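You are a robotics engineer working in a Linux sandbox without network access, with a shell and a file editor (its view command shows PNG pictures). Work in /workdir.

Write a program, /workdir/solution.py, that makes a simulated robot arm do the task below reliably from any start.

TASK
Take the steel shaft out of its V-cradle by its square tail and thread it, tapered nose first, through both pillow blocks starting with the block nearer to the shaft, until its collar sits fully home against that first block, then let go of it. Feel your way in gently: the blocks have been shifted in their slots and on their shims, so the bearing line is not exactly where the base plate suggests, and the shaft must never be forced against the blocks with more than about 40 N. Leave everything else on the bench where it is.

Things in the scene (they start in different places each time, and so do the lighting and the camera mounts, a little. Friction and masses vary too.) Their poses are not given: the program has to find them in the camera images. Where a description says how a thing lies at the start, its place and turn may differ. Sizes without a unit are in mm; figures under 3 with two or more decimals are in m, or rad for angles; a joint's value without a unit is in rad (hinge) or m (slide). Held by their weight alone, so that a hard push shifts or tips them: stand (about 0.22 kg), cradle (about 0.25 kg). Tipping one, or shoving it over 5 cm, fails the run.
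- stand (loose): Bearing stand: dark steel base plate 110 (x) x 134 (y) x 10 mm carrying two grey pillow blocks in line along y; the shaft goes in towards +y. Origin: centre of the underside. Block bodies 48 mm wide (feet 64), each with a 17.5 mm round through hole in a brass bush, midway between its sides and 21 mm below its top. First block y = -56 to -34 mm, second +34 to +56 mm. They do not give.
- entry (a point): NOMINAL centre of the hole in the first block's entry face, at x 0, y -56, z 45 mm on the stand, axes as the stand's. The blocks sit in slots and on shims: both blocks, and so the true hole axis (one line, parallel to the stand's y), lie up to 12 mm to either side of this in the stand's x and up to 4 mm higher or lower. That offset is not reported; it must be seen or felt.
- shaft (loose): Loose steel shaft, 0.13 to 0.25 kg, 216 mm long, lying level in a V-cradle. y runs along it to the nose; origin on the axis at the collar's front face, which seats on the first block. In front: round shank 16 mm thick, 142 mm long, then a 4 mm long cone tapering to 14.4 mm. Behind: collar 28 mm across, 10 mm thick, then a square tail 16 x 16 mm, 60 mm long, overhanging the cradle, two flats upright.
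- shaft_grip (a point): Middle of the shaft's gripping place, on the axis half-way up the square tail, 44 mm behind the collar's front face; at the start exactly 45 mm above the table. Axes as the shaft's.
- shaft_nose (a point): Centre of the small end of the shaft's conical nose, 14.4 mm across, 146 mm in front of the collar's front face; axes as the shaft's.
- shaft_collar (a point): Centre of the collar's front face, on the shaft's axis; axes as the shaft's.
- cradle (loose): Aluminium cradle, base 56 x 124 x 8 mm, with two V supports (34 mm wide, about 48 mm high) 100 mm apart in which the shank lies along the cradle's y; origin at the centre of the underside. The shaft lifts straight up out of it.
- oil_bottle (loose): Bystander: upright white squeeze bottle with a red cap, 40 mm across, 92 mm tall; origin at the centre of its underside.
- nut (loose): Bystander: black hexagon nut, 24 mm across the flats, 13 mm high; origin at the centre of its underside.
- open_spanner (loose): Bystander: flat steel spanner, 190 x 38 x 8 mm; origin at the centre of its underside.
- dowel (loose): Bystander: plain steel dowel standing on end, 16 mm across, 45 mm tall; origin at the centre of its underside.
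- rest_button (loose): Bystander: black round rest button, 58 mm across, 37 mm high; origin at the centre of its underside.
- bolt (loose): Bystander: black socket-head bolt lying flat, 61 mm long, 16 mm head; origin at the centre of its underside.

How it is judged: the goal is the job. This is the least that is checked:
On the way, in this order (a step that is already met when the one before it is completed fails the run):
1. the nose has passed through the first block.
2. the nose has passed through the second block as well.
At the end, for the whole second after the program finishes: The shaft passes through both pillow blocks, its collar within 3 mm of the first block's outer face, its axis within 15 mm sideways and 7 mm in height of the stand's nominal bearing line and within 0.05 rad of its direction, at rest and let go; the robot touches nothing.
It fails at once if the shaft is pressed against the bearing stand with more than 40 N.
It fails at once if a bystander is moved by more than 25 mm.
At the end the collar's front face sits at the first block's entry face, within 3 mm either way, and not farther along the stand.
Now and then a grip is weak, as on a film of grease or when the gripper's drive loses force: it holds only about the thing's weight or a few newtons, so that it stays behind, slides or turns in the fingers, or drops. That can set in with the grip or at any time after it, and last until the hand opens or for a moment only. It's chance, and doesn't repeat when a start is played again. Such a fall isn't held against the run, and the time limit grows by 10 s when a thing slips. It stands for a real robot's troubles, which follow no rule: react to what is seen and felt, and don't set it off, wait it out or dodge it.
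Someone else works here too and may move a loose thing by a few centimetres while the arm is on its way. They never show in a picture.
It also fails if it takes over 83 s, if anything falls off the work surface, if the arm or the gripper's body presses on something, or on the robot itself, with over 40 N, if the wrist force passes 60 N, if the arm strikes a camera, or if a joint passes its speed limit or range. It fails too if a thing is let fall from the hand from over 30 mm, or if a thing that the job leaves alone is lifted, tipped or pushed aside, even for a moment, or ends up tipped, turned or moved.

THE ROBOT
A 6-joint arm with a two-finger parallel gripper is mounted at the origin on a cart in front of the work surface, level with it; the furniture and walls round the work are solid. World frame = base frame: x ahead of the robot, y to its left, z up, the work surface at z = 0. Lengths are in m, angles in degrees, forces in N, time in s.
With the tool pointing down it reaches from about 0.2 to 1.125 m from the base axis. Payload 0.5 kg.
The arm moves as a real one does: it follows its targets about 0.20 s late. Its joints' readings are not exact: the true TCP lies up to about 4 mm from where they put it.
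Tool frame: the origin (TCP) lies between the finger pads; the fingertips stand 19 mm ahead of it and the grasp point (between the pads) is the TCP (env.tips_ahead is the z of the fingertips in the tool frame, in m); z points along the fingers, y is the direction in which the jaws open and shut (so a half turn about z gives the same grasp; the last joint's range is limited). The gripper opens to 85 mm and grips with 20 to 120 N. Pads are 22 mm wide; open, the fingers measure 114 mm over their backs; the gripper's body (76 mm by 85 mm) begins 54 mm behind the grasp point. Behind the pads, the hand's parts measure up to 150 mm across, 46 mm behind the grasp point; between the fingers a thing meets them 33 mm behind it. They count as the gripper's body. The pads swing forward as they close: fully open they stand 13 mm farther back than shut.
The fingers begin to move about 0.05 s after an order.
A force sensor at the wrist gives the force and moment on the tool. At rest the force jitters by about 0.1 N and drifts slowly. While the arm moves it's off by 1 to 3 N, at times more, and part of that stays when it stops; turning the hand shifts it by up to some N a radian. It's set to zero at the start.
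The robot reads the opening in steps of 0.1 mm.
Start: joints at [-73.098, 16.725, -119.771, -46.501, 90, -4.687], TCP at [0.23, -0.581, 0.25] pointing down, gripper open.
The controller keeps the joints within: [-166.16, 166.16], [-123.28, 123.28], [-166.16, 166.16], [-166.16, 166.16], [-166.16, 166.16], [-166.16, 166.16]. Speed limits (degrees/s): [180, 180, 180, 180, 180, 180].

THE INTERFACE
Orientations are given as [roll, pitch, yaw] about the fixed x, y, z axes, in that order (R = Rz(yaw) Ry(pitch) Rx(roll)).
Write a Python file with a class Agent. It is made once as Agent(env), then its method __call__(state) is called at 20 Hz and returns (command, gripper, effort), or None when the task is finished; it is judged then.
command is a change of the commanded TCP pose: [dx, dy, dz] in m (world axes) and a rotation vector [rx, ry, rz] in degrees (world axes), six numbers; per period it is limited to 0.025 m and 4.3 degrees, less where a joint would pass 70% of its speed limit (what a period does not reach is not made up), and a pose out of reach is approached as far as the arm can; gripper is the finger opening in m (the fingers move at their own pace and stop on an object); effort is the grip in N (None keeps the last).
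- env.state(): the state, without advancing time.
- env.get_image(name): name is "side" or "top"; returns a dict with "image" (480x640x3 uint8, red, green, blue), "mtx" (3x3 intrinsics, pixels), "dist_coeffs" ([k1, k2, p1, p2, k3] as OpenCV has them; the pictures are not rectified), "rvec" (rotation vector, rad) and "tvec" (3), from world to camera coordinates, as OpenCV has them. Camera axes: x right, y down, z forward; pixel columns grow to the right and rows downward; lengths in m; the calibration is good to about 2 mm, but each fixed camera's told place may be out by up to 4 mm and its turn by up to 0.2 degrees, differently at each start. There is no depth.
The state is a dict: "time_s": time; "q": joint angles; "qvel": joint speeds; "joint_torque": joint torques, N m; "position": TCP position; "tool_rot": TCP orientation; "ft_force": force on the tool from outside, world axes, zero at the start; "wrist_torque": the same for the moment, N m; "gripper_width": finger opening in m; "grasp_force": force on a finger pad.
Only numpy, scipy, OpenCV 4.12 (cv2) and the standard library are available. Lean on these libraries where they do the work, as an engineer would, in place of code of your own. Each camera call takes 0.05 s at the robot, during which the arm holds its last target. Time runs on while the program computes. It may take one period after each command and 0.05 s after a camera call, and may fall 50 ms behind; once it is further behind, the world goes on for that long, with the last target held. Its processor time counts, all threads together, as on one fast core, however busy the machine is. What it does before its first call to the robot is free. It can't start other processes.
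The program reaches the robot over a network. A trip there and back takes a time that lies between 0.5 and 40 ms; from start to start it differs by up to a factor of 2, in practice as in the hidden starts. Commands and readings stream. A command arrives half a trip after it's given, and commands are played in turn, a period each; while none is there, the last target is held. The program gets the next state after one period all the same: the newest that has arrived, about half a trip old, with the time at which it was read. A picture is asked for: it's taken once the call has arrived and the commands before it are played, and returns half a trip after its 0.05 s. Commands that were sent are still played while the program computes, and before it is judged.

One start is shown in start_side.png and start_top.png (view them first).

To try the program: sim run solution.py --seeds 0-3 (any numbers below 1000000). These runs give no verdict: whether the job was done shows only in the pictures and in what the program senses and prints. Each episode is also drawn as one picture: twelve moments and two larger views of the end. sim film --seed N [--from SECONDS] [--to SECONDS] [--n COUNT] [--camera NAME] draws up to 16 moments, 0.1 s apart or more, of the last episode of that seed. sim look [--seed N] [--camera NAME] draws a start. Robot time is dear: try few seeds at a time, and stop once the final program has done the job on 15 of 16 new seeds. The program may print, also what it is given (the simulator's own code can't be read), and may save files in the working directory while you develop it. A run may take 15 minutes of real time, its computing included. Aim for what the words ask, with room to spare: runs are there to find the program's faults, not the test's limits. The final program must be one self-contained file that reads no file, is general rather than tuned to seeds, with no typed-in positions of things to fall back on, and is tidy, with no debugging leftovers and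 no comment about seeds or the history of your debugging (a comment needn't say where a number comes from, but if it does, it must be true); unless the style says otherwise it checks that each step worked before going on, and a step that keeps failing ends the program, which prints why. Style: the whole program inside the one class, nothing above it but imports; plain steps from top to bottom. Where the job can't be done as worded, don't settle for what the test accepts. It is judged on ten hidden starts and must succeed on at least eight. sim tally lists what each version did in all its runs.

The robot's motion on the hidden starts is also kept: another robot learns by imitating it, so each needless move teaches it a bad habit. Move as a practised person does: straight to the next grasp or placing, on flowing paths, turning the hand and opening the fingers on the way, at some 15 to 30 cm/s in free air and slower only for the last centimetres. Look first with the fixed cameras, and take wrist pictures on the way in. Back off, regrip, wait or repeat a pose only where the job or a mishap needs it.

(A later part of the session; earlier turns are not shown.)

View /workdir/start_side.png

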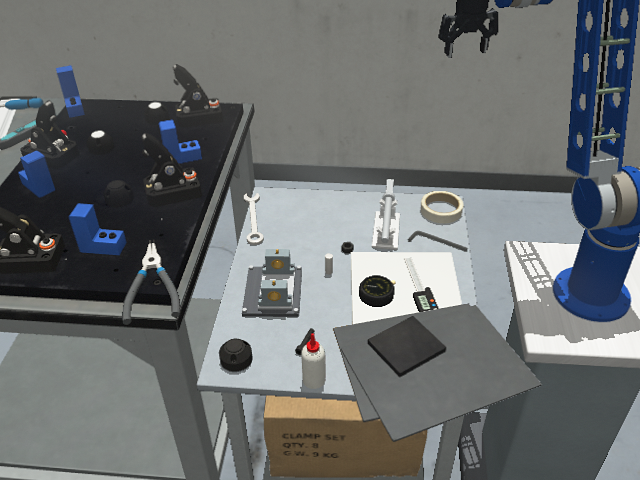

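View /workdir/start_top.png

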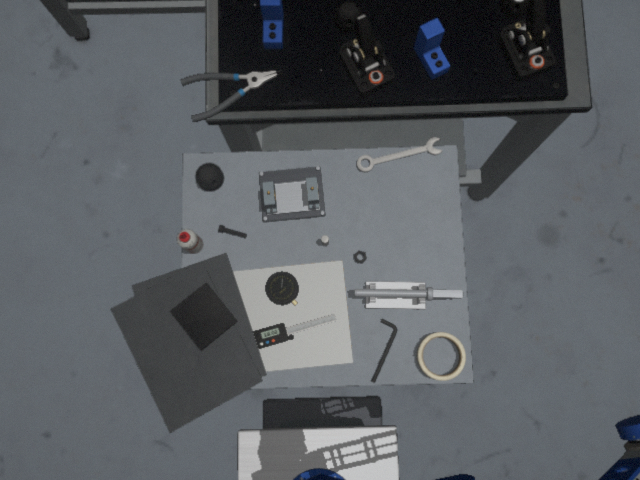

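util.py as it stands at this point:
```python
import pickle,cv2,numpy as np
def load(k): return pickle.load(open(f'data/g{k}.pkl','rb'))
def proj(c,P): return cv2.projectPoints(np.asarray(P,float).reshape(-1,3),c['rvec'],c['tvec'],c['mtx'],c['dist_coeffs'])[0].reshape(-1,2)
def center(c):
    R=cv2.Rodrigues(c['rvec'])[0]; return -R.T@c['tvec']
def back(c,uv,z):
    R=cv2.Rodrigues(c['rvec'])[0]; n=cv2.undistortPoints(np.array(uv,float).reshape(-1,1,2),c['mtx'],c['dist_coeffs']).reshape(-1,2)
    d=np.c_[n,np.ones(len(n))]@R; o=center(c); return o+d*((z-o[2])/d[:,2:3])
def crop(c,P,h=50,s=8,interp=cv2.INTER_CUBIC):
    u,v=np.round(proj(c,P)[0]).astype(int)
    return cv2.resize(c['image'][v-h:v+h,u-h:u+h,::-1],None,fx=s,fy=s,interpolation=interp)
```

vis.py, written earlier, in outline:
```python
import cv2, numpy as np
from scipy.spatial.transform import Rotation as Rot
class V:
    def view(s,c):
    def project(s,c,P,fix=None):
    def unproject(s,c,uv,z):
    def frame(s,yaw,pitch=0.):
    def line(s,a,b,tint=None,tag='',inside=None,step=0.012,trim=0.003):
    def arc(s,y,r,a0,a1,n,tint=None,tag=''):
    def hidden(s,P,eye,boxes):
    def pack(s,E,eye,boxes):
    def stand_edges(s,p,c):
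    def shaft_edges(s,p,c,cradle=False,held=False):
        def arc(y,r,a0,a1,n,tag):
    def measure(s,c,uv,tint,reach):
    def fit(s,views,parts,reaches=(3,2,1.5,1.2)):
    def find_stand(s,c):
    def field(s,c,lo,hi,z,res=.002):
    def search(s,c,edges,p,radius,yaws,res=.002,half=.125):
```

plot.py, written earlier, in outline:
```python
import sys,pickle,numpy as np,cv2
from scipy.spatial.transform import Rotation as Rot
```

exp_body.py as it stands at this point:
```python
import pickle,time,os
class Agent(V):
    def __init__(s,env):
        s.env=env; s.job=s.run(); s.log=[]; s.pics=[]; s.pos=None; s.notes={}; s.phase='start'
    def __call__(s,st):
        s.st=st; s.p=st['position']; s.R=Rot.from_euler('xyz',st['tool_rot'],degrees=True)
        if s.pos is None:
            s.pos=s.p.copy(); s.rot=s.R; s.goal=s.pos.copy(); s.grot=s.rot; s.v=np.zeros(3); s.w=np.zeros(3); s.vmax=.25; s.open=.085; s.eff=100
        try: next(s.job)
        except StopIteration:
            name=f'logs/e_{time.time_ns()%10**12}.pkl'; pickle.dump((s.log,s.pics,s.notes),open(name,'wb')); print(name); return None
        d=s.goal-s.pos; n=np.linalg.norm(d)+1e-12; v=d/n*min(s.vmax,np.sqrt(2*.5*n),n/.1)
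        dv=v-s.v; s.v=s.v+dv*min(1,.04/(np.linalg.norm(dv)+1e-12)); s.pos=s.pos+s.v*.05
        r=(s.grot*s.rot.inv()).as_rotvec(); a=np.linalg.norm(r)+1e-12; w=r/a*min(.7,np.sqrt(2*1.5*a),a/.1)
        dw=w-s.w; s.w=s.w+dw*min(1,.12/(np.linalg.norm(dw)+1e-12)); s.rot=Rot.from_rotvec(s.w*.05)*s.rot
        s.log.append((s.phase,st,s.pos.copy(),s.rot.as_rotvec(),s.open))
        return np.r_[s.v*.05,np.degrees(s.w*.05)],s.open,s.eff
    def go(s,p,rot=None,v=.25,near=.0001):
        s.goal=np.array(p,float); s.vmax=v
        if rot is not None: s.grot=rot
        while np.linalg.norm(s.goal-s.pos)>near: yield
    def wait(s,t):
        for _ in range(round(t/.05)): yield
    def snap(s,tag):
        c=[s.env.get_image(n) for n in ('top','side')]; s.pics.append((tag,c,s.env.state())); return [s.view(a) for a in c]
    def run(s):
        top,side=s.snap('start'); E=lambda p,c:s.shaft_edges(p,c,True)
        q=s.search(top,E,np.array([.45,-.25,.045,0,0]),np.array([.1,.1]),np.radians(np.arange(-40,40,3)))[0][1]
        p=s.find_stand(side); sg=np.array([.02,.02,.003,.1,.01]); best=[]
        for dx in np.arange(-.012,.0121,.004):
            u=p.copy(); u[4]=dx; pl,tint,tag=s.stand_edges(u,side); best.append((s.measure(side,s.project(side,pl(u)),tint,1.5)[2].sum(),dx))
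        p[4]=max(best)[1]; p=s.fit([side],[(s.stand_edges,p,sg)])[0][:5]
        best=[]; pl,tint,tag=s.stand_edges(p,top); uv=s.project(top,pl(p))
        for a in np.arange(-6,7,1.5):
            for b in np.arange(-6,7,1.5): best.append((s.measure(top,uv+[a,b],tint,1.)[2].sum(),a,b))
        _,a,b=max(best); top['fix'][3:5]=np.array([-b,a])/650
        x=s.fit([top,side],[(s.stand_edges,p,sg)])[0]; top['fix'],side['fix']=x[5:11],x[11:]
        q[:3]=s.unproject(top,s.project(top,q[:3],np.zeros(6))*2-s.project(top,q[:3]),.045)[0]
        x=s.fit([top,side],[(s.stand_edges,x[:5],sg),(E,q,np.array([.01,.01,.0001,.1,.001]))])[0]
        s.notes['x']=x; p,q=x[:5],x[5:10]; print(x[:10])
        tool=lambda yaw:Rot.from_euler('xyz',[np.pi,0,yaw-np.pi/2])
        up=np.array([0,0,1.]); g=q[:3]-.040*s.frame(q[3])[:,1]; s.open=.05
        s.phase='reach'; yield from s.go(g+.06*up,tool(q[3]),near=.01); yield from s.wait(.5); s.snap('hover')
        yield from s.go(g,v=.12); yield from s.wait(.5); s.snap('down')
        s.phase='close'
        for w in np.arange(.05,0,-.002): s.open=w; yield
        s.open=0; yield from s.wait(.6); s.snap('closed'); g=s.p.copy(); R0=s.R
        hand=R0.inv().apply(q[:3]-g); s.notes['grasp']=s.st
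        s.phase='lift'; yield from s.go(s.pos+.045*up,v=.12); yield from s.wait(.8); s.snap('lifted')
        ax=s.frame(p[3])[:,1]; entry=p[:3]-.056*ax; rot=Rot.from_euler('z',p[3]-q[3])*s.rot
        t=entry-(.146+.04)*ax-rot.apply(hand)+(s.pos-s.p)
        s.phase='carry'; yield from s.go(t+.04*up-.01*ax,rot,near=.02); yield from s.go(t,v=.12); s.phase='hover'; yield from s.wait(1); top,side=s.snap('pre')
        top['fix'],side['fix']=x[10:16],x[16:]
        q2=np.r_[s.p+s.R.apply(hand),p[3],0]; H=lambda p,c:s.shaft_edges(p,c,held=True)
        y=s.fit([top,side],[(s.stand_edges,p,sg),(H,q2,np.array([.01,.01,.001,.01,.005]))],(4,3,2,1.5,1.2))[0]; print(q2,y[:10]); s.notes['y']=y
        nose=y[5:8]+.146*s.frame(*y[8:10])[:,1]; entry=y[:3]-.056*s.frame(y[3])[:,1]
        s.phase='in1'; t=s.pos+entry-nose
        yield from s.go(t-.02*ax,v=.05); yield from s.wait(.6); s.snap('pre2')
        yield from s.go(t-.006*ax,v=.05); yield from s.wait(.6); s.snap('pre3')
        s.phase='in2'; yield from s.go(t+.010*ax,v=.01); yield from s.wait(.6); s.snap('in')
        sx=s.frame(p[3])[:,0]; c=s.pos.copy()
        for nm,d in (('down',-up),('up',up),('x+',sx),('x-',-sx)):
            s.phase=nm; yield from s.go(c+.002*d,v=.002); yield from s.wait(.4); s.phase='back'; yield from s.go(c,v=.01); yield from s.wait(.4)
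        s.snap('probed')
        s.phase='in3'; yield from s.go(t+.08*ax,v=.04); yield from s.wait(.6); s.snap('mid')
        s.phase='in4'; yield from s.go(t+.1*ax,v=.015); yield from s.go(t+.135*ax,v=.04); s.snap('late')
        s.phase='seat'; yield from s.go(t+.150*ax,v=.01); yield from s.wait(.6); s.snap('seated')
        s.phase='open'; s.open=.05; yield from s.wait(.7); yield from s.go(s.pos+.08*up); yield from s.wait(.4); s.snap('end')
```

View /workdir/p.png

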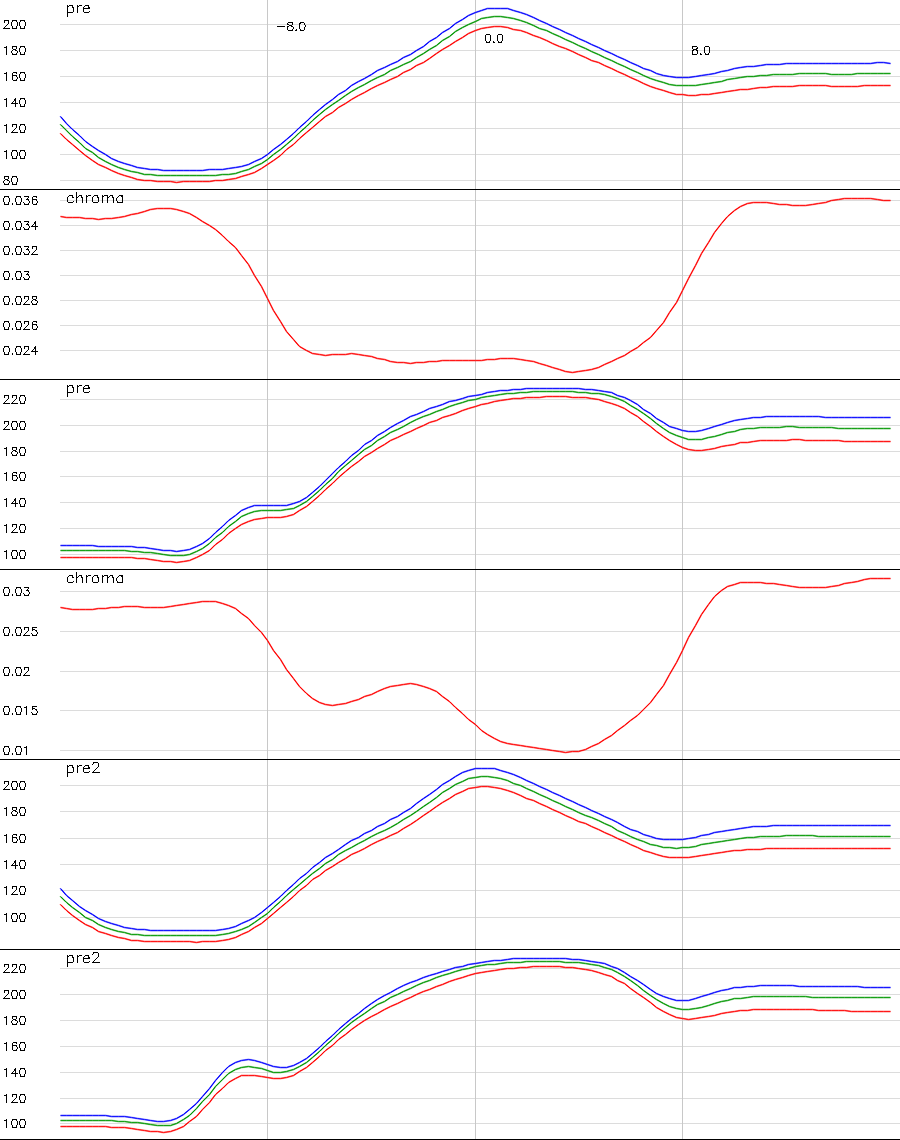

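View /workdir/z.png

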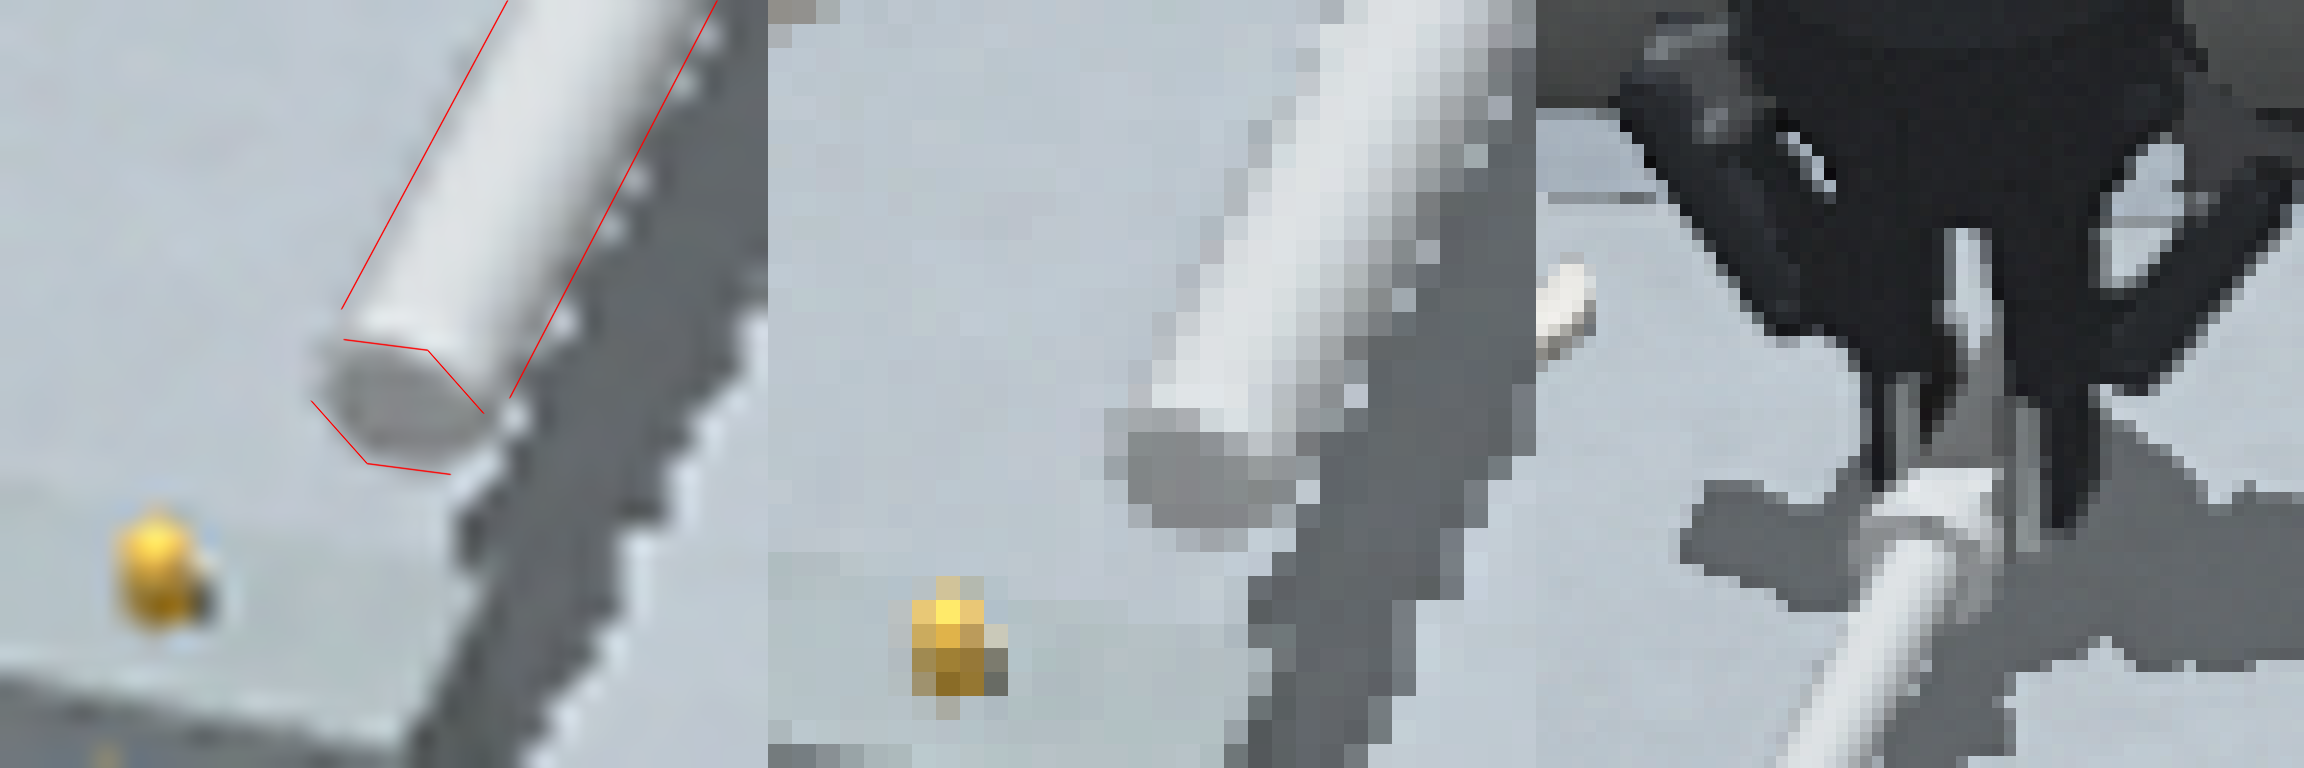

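```bash
cd /workdir; python3 - <<'E'
b=open('exp_body.py').read()
i=b.index("        s.phase='lift'")
b=b[:i]+'''        s.phase='lift'; yield from s.go(s.pos+.045*up,v=.12); yield from s.wait(.6); s.snap('lifted')
        F=s.frame(p[3]); sx,ax=F[:,0],F[:,1]; entry=p[:3]-.056*ax; rot=Rot.from_euler('z',p[3]-q[3])*s.rot
        hand[1]=0; t=entry-(.146+.045)*ax-rot.apply(hand)+(s.pos-s.p)
        s.phase='carry'; yield from s.go(t+.04*up-.01*ax,rot,near=.02); yield from s.go(t,v=.12); s.phase='hover'; yield from s.wait(.6); top,side=s.snap('pre'); s.snap('preb')
        top['fix'],side['fix']=x[10:16],x[16:]
        q2=np.r_[s.p+s.R.apply(hand),p[3],0]; H=lambda p,c:s.shaft_edges(p,c,held=True); best=[]
        for a in np.arange(-.012,.012,.001):
            for b in np.arange(-.008,.008,.002):
                u=q2.copy(); u[:3]+=a*sx+b*ax; best.append((u,0))
        M=[(c,)+H(q2,c) for c in (top,side)]
        q3=max(best,key=lambda o:sum(s.measure(c,s.project(c,pl(o[0])),ti,1.)[2].sum() for c,pl,ti,_ in M))[0]
        y=s.fit([top,side],[(s.stand_edges,p,sg),(H,q3,np.array([.01,.01,.001,.003,.005]))])[0]; print(q2,y[:10]); s.notes['y']=y
        nose=y[5:8]+.146*s.frame(*y[8:10])[:,1]; entry=y[:3]-.056*s.frame(y[3])[:,1]
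        t=s.pos+entry-nose; yield from s.go(t-.034*ax,v=.05); yield from s.wait(.5); s.snap('pre2')
        W=lambda:np.r_[s.st['ft_force']@F,s.st['wrist_torque']@F]
        def touch(name,d):
            yield from s.wait(.4); b=W(); s.phase=name; s.goal=s.pos+.012*d; s.vmax=.005
            while np.linalg.norm(W()[3:]-b[3:])<.15 and np.linalg.norm(s.goal-s.pos)>2e-4: yield
            s.goal=s.pos.copy(); yield from s.wait(.3); s.phase='move'
        s.phase='move'; yield from s.go(t-.012*ax+.035*up-.012*sx,near=.002); yield from s.go(t+.012*ax+.034*up-.012*sx,v=.08); yield from touch('top',-up)
        yield from s.go(t+.012*ax+.038*up-.012*sx,near=.002); yield from s.go(t+.012*ax+.038*up-.042*sx,near=.002); yield from s.go(t+.012*ax+.006*up-.042*sx,near=.002); yield from s.go(t+.012*ax+.006*up-.037*sx); yield from touch('side',sx)
        yield from s.go(s.pos-.004*sx,near=.001); yield from s.go(s.pos-.05*ax,near=.005); yield from s.go(t-.04*ax+.002*up); yield from s.wait(.5); s.snap('pre3')
'''
b=b.replace("        for w in np.arange(.05,0,-.002): s.open=w; yield","        for w in np.arange(.05,0,-.004): s.open=w; yield").replace("s.rot=s.R; s.goal","s.rot=Rot.from_euler('xyz',[180,0,st['tool_rot'][2]],degrees=True); s.goal").replace("s.eff=100","s.eff=120").replace("logs/e_","logs/t_")
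open('exp2_body.py','w').write(b)
E
cat vis.py exp2_body.py > exp.py; sim run exp.py --seeds 8-11;  sim run exp.py --seeds 1; sim run exp.py --seeds 14
```

```text
seed 8: ran (18.1 s, 0.36 s of it while the program computed)
  peaks (forces smoothed over 0.04 s; joint_speed as a share of its limit): {'wrist_N': 20.34, 'joint_speed': 0.33}
  printed:
    [ 6.61533384e-01  6.61461633e-02  4.40333754e-02  1.14535927e-01
     -9.12867429e-03  4.02148875e-01 -2.51506810e-01  4.49902064e-02
     -2.72628581e-01 -3.96781900e-05]
    [ 0.69027263 -0.17956668  0.04458015  0.11453593  0.        ] [ 6.61626126e-01  6.63692190e-02  4.38390994e-02  1.13422402e-01
     -9.12416812e-03  6.86640512e-01 -1.77326392e-01  4.44596909e-02
      1.15829717e-01 -8.97389878e-05]
    logs/t_264642460751.pkl
seed 9: ran (20.12 s, 0.36 s of it while the program computed)
  peaks (forces smoothed over 0.04 s; joint_speed as a share of its limit): {'wrist_N': 4.36, 'joint_speed': 0.33}
  printed:
    [ 6.35539840e-01  4.55783385e-02  4.80529372e-02  1.12055152e-01
     -5.32197427e-03  4.17165204e-01 -2.31420087e-01  4.49870567e-02
     -3.11158725e-01 -2.68669395e-05]
    [ 0.66328597 -0.20033913  0.04844977  0.11205515  0.        ] [ 0.63502873  0.04719424  0.04772848  0.11274146 -0.00546309  0.66443847
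     -0.19877682  0.04764255  0.11293697 -0.00247658]
    logs/t_265326869790.pkl
seed 10: ran (20.04 s, 0.36 s of it while the program computed)
  peaks (forces smoothed over 0.04 s; joint_speed as a share of its limit): {'wrist_N': 5.3, 'joint_speed': 0.31}
  printed:
    [ 6.18124517e-01  7.28913426e-02  4.30335555e-02 -1.40434295e-01
     -5.77454595e-04  4.61710202e-01 -2.79824421e-01  4.49992630e-02
     -3.32531768e-02  8.60026111e-05]
    [ 0.58363264 -0.17202839  0.0434037  -0.1404343   0.        ] [ 6.17964355e-01  7.31562363e-02  4.29923894e-02 -1.39859803e-01
     -6.56507226e-04  5.83626214e-01 -1.71792789e-01  4.36643104e-02
     -1.39093482e-01 -5.62935868e-04]
    logs/t_261546636956.pkl
seed 11: ran (19.96 s, 0.34 s of it while the program computed)
  peaks (forces smoothed over 0.04 s; joint_speed as a share of its limit): {'wrist_N': 4.91, 'joint_speed': 0.32}
  printed:
    [ 6.45075564e-01  8.50196555e-02  4.82669283e-02 -1.88169182e-01
      8.53060038e-03  4.16926790e-01 -3.06573363e-01  4.49980043e-02
     -1.33135267e-01  5.16642432e-05]
    [ 0.59887878 -0.15800918  0.04863624 -0.18816918  0.        ] [ 0.64459156  0.08478573  0.04832954 -0.18999283  0.00869403  0.59885428
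     -0.15773129  0.04825548 -0.18487444 -0.00352027]
    logs/t_262576906453.pkl
seed 8 drawn, picture: /workdir/pics/film_21_8.png
seed 9 drawn, picture: /workdir/pics/film_21_9.png
seed 10 drawn, picture: /workdir/pics/film_21_10.png
seed 11 drawn, picture: /workdir/pics/film_21_11.png
4 run
seed 1: ran (20.38 s, 0.35 s of it while the program computed)
  peaks (forces smoothed over 0.04 s; joint_speed as a share of its limit): {'wrist_N': 3.88, 'joint_speed': 0.28}
  printed:
    [ 6.47808919e-01  9.70569402e-02  4.55488935e-02  1.77805802e-01
      4.21821333e-03  4.30865565e-01 -2.71240699e-01  4.50004735e-02
      7.20126250e-02  1.01093035e-04]
    [ 0.69191182 -0.14627212  0.04603529  0.1778058   0.        ] [ 0.64739073  0.09672925  0.0451704   0.17809983  0.00417571  0.69066594
     -0.14275524  0.04624075  0.17627922  0.00082392]
    logs/t_298469206775.pkl
seed 1 drawn, picture: /workdir/pics/film_22_1.png
1 run
seed 14: ran (17.62 s, 0.36 s of it while the program computed)
  peaks (forces smoothed over 0.04 s; joint_speed as a share of its limit): {'wrist_N': 12.85, 'joint_speed': 0.34}
  printed:
    [ 6.18953239e-01 -4.99703628e-03  4.59976187e-02  1.45801024e-01
     -3.11176929e-03  4.29235310e-01 -2.88161801e-01  4.49872924e-02
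     -4.59340634e-01  1.33539483e-05]
    [ 0.65578226 -0.24990682  0.04687222  0.14580102  0.        ] [ 6.17865482e-01 -3.57728362e-03  4.54089721e-02  1.46878668e-01
     -2.94798695e-03  6.54826270e-01 -2.41211330e-01  4.67775960e-02
      1.46283793e-01 -4.53670210e-04]
    logs/t_328380667650.pkl
seed 14 drawn, picture: /workdir/pics/film_23_14.png
1 run
```

```bash
cd /workdir; cat > t6.py <<'E'
from util import *
from vis import *
from plot import plot
import glob
np.set_printoptions(suppress=True,linewidth=200,precision=2)
s=V(); ims=[]; pl=[]
P=lambda st:(st['position'],Rot.from_euler('xyz',st['tool_rot'],degrees=True))
for f in sorted(glob.glob('logs/t_*')):
    log,pics,notes=pickle.load(open(f,'rb')); x=notes['x']; F=s.frame(x[3])
    c=[p for p in pics if p[0]=='pre'][0]; Pn=c[2]['position']+F[:,1]*.12
    c2=[p for p in pics if p[0]=='closed'][0]
    ims.append(np.vstack([crop(c[1][0],Pn,50,3),crop(c[1][1],Pn,50,3),crop(c2[1][1],c2[2]['position']+[0,.05,0],50,3),crop(c2[1][0],c2[2]['position']+[0,.1,0],50,3)]))
    L=log; g=lambda k:np.array([l[1][k] for l in L]); t=g('time_s')
    marks=[(t[i],L[i][0]) for i in range(len(L)) if i==0 or L[i][0]!=L[i-1][0]]
    plot(t,[(f,(g('wrist_torque')@F).clip(-1,1)),('F',(g('ft_force')@F).clip(-8,8))],marks,'p.png',H=130); pl.append(cv2.imread('p.png'))
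cv2.imwrite('z.png',np.hstack(ims)); cv2.imwrite('p.png',np.vstack(pl))
E
python3 t6.py
```

View /workdir/p.png

View /workdir/z.png

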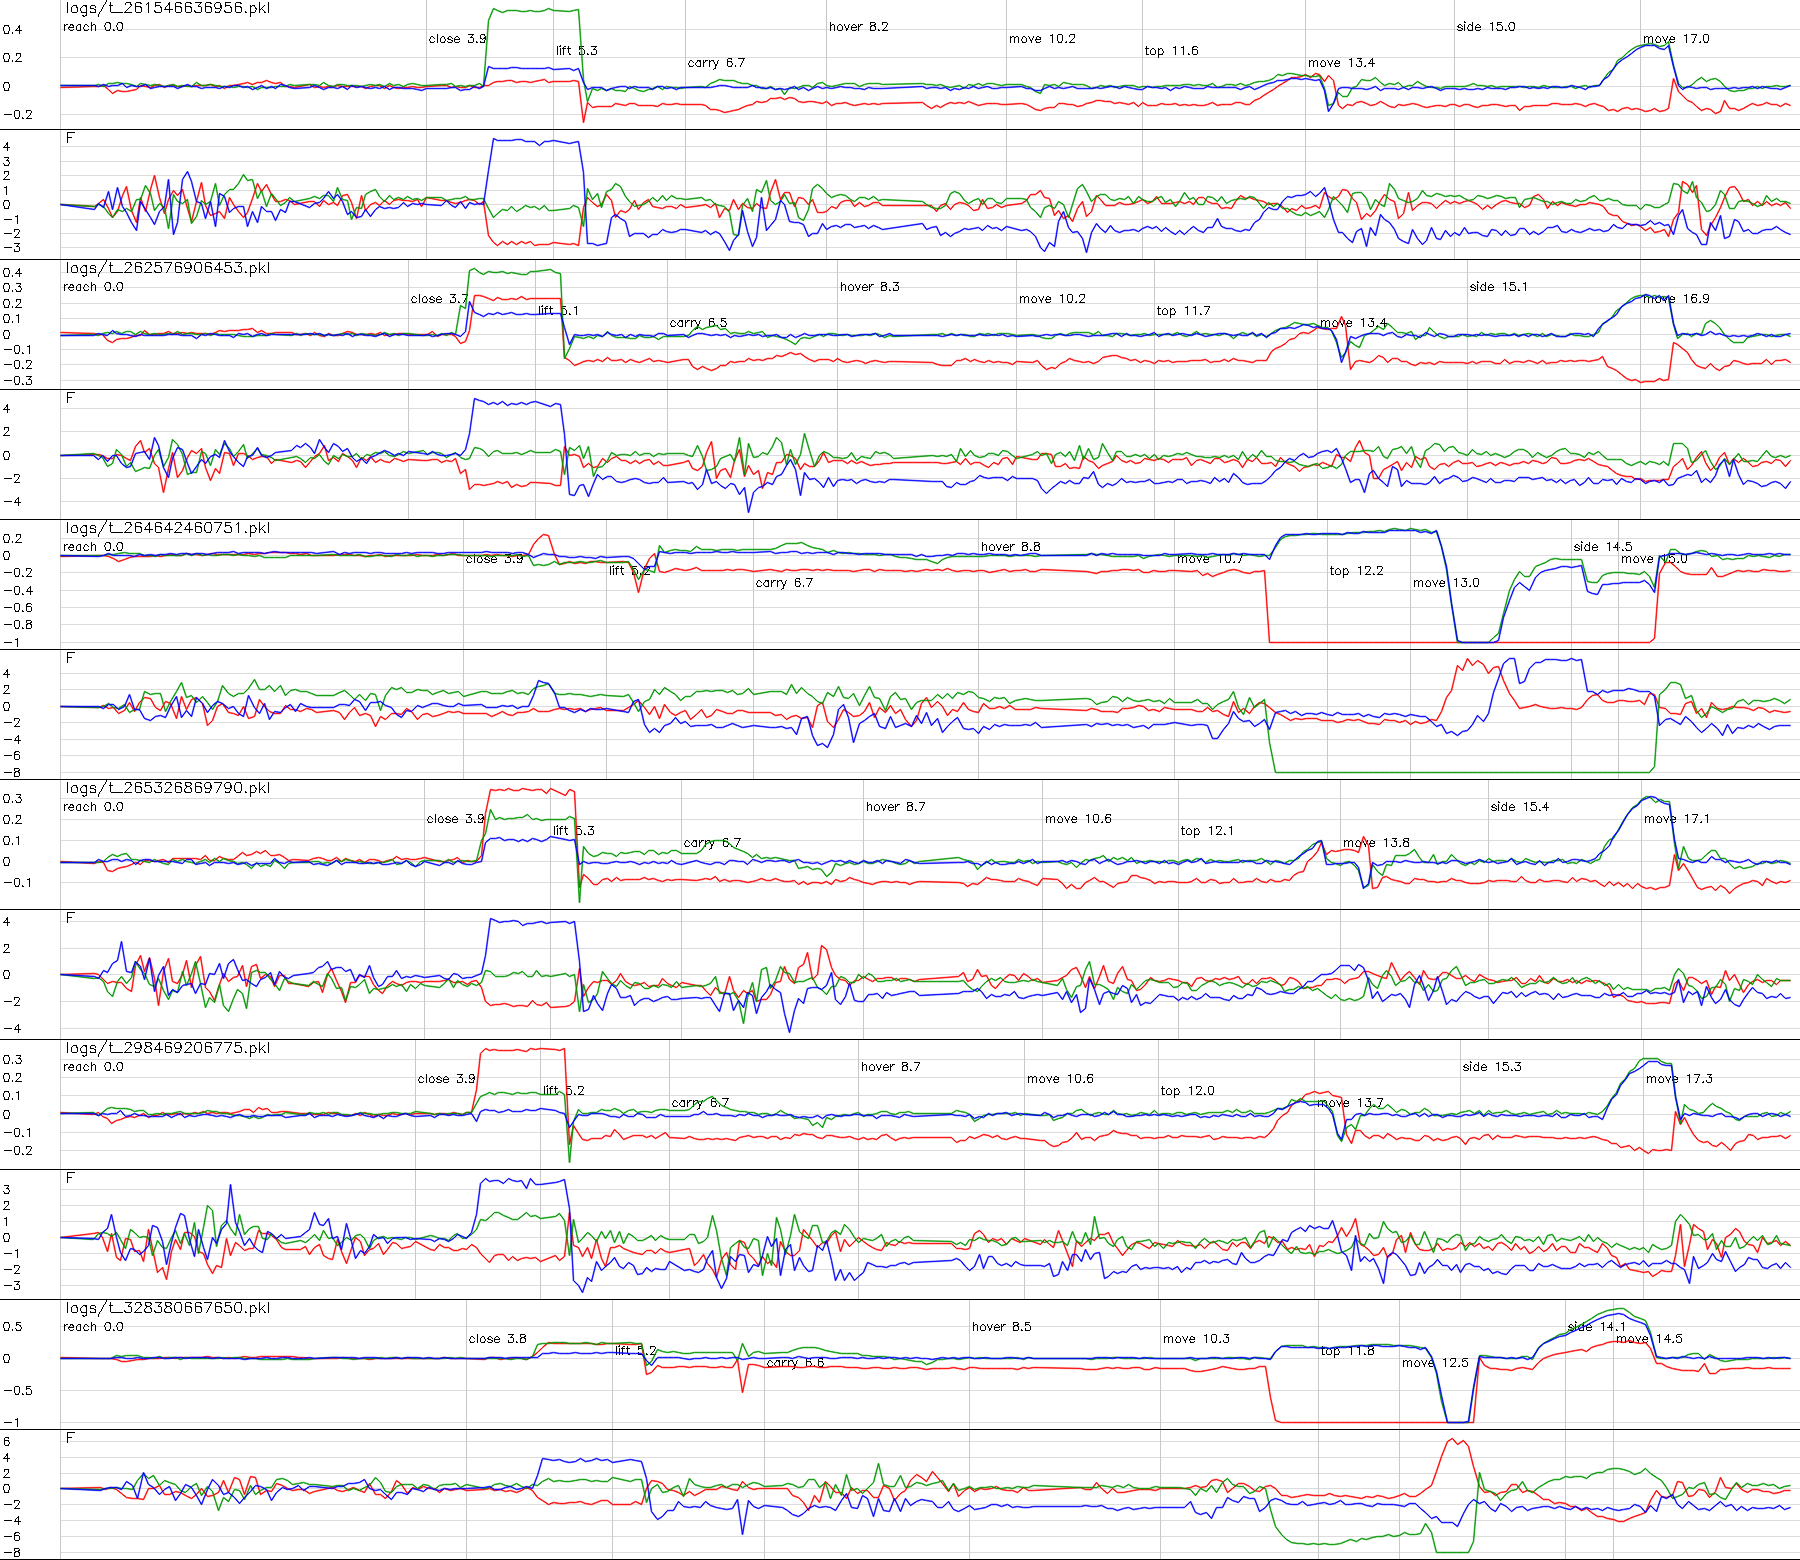

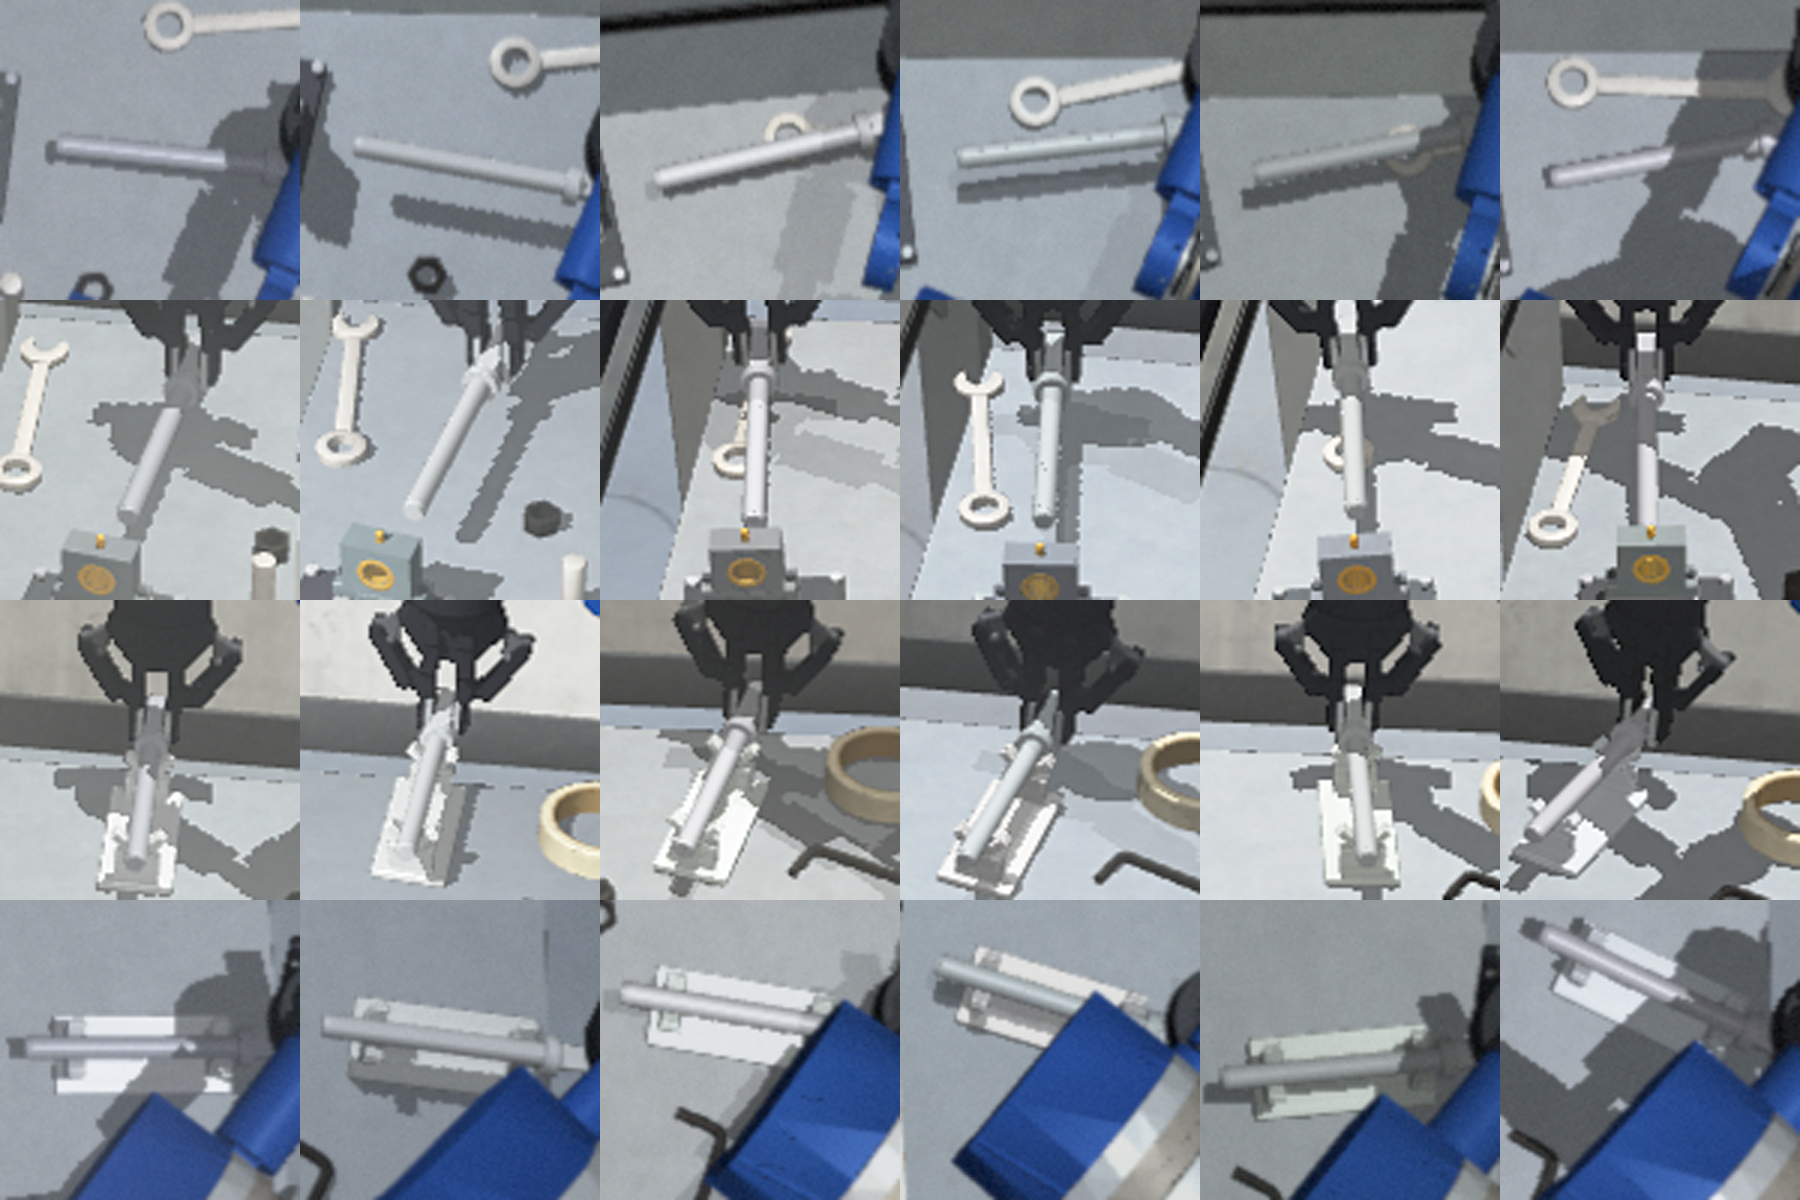

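```bash
cd /workdir; cat > t7.py <<'E'
from util import *
from vis import *
np.set_printoptions(suppress=True,linewidth=200,precision=2)
s=V()
P=lambda st:(st['position'],Rot.from_euler('xyz',st['tool_rot'],degrees=True))
ims=[]
for f,t0,t1 in (('logs/t_264642460751.pkl',4.4,6.0),('logs/t_328380667650.pkl',6.1,6.7),('logs/t_298469206775.pkl',4.4,5.8)):
    log,pics,notes=pickle.load(open(f,'rb')); x=notes['x']; F=s.frame(x[8]); print(f)
    for l in log:
        st=l[1]
        if t0<st['time_s']<t1: print(round(st['time_s'],2),st['ft_force']@F,st['wrist_torque']@F,round(st['gripper_width']*1e3,1),round(st['grasp_force'],1),round(st['position'][2]*1e3,1))
    for tag,c,st in pics:
        top,side=map(s.view,c); top['fix'],side['fix']=x[10:16],x[16:]
        if tag in('start','pre3'):
            z=s.fit([top,side],[(s.stand_edges,x[:5],np.array([.02,.02,.003,.1,.01]))],(6,5,3,2,1.5))[0]; print(tag,(z[:3]-x[:3])*1e3,np.degrees(z[3]-x[3]))
E
python3 t7.py; sim film --seed 14 --from 5 --to 15 --n 12; sim tally
```

```text
logs/t_264642460751.pkl
4.45 [-1.31  1.29 -0.07] [ 0.   -0.01  0.03] 22.5 0.0 46.2
4.5 [-1.15  1.15  0.  ] [0.01 0.   0.01] 18.4 0.0 46.2
4.55 [-1.06  1.95  1.27] [ 0.16 -0.05 -0.03] 15.1 46.7 46.3
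4.6 [-1.5   1.99  3.14] [ 0.23 -0.03 -0.  ] 13.8 117.1 46.3
4.65 [-1.55  2.13  2.9 ] [ 0.27 -0.01  0.02] 13.8 117.1 46.3
4.7 [-1.59  2.32  2.81] [ 0.25 -0.01  0.01] 13.8 117.1 46.3
4.75 [-0.98  1.25  1.69] [ 0.04 -0.07  0.02] 13.8 116.9 46.3
4.8 [-0.79  1.3  -0.17] [-0.05 -0.13 -0.01] 14.3 89.9 46.3
4.85 [-0.9   1.19 -0.18] [-0.05 -0.11 -0.02] 15.4 38.4 46.3
4.9 [-0.8   1.43 -0.5 ] [-0.04 -0.1  -0.02] 15.4 34.0 46.3
4.95 [-0.9   1.17 -0.73] [-0.05 -0.11 -0.02] 15.4 33.3 46.3
5.0 [-0.83  1.29 -0.44] [-0.05 -0.1  -0.01] 15.4 33.3 46.3
5.05 [-1.11  1.03 -0.57] [-0.05 -0.11 -0.02] 15.4 33.2 46.3
5.1 [-0.8   0.99 -0.31] [-0.04 -0.1  -0.03] 15.4 33.2 46.3
5.15 [-0.74  1.11 -0.35] [-0.04 -0.09 -0.03] 15.4 33.2 46.3
5.2 [-0.67  1.32 -0.33] [-0.05 -0.08 -0.02] 15.4 33.2 46.3
5.25 [-0.94  1.1  -0.31] [-0.04 -0.11 -0.02] 15.4 33.2 46.3
5.42 [-0.93  0.97 -0.57] [-0.03 -0.1  -0.01] 15.4 33.2 46.3
5.47 [-0.7   1.33 -0.69] [-0.05 -0.1  -0.02] 15.4 33.2 46.3
5.52 [-0.01  0.54  0.65] [-0.12 -0.23 -0.04] 15.4 33.4 46.3
5.57 [ 0.85 -0.31  0.78] [-0.29 -0.42 -0.09] 15.4 33.1 46.1
5.62 [-0.33  0.51 -2.24] [-0.08 -0.21 -0.16] 15.4 32.7 47.1
5.67 [-1.25  0.4  -3.19] [ 0.04 -0.17 -0.13] 15.4 32.3 50.4
5.72 [-0.78  1.94 -2.7 ] [ 0.09 -0.18 -0.12] 15.4 31.7 55.3
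5.77 [-1.89  0.85 -3.24] [-0.21  0.03  0.04] 13.7 117.1 61.0
5.82 [-0.66  2.23 -2.36] [-0.19 -0.04  0.03] 13.7 117.2 66.8
5.87 [-1.4   1.36 -2.06] [-0.19 -0.02  0.03] 13.7 117.2 72.3
5.92 [-1.51  0.92 -1.39] [-0.17  0.01  0.03] 13.7 117.2 77.2
5.97 [-0.94  0.34 -2.12] [-0.17 -0.01  0.04] 13.7 117.2 81.1
start [-0.41  1.33 -0.33] -0.0007003944307796507
pre3 [-2.28  4.32  0.36] -2.387129133240388
logs/t_328380667650.pkl
6.12 [-0.29  0.25 -2.38] [-0.17 -0.01 -0.  ] 13.8 117.2 90.2
6.17 [-0.04  0.64 -2.49] [-0.16  0.    0.01] 13.8 117.2 90.5
6.22 [ 0.03  0.24 -2.63] [-0.18 -0.01 -0.01] 13.8 117.2 90.6
6.28 [-0.37  0.39 -2.43] [-0.17 -0.01  0.01] 13.8 117.2 90.7
6.33 [-0.44  0.33 -1.38] [-0.   -0.04  0.01] 13.8 115.5 90.8
6.38 [ 0.63  0.62 -5.75] [-0.57 -0.12 -0.02] 13.4 120.7 90.9
6.42 [-0.19  0.59 -1.48] [-0.1  -0.03 -0.  ] 13.4 119.1 90.9
6.47 [-0.52  0.61 -2.26] [-0.13  0.02  0.01] 13.4 119.1 90.9
6.53 [-0.33  0.53 -2.49] [-0.16  0.02 -0.  ] 13.4 119.1 90.9
6.58 [-0.09  0.27 -2.16] [-0.16 -0.02  0.  ] 13.4 119.1 90.9
start [ 0.09  1.57 -0.49] 0.02757118053731404
pre3 [-0.69  1.25 -0.45] 0.08577230409220199
logs/t_298469206775.pkl
4.45 [-0.78 -0.11 -0.07] [ 0.01  0.01 -0.  ] 22.5 0.0 46.2
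4.5 [-0.49  0.14  0.29] [0.01 0.01 0.  ] 18.4 0.0 46.2
4.55 [-0.66  0.44  1.45] [ 0.13  0.07 -0.04] 15.1 46.7 46.2
4.6 [-1.11  1.05  3.42] [0.32 0.13 0.01] 13.8 117.1 46.3
4.65 [-1.42  0.91  3.75] [0.35 0.14 0.03] 13.8 117.1 46.3
4.7 [-1.71  1.07  3.55] [0.34 0.15 0.02] 13.8 117.1 46.3
4.75 [-1.31  1.42  3.58] [0.34 0.14 0.02] 13.8 117.1 46.3
4.8 [-1.22  1.43  3.6 ] [0.34 0.15 0.01] 13.8 117.1 46.3
4.85 [-1.23  1.25  3.41] [0.34 0.16 0.01] 13.8 117.1 46.3
4.9 [-1.55  1.13  3.74] [0.34 0.15 0.02] 13.8 117.1 46.3
4.95 [-1.34  1.02  3.59] [0.34 0.14 0.01] 13.8 117.1 46.3
5.0 [-1.54  0.98  3.55] [0.34 0.16 0.02] 13.8 117.1 46.3
5.05 [-1.49  1.19  3.59] [0.34 0.15 0.02] 13.8 117.1 46.3
5.1 [-1.45  1.44  3.12] [0.33 0.15 0.03] 13.8 117.1 46.3
5.15 [-1.47  1.16  3.73] [0.35 0.16 0.02] 13.8 117.1 46.3
5.2 [-1.4   1.23  3.36] [0.34 0.16 0.02] 13.8 117.1 46.3
5.25 [-1.65  1.05  3.37] [0.35 0.15 0.03] 13.8 117.1 46.3
5.42 [-1.26  1.19  3.44] [0.34 0.14 0.02] 13.8 117.1 46.3
5.47 [-1.58  1.33  3.56] [0.33 0.16 0.01] 13.8 117.1 46.3
5.52 [-1.33  0.91  3.68] [0.35 0.14 0.  ] 13.8 117.1 46.3
5.57 [ 1.66 -0.97  1.81] [-0.14 -0.28 -0.07] 13.8 117.1 46.4
5.62 [-0.65  1.06 -2.7 ] [-0.06 -0.05 -0.04] 13.8 117.1 47.2
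5.67 [-0.62 -0.36 -3.  ] [-0.11  0.01 -0.  ] 13.8 117.1 50.0
5.72 [-1.18 -0.2  -3.44] [-0.14 -0.01 -0.01] 13.8 117.1 54.9
5.77 [-0.68  0.27 -2.54] [-0.15 -0.01 -0.01] 13.8 117.1 60.7
start [-0.78 -0.07  0.29] -0.007308768955824725
pre3 [-0.54 -0.49  0.15] -0.017054646056288102
picture: /workdir/pics/part_0_14.png
version 1, grab.py: 2 runs, on seeds 0-1; peak wrist force 0 N, highest fall 0 mm, largest shift of a thing to be left alone 6 mm
version 2, grab.py: 14 runs, on seeds 2-15; peak wrist force 0 N, highest fall 0 mm, largest shift of a thing to be left alone 6 mm
version 3, exp.py: 1 runs, on seeds 0; peak wrist force 8 N, highest fall 0 mm, largest shift of a thing to be left alone 5 mm
version 4, exp.py: 6 runs, on seeds 1,8-11,14; peak wrist force 20 N, highest fall 0 mm, largest shift of a thing to be left alone 5 mm
The program as it stands hasn't run.
```

View /workdir/pics/part_0_14.png

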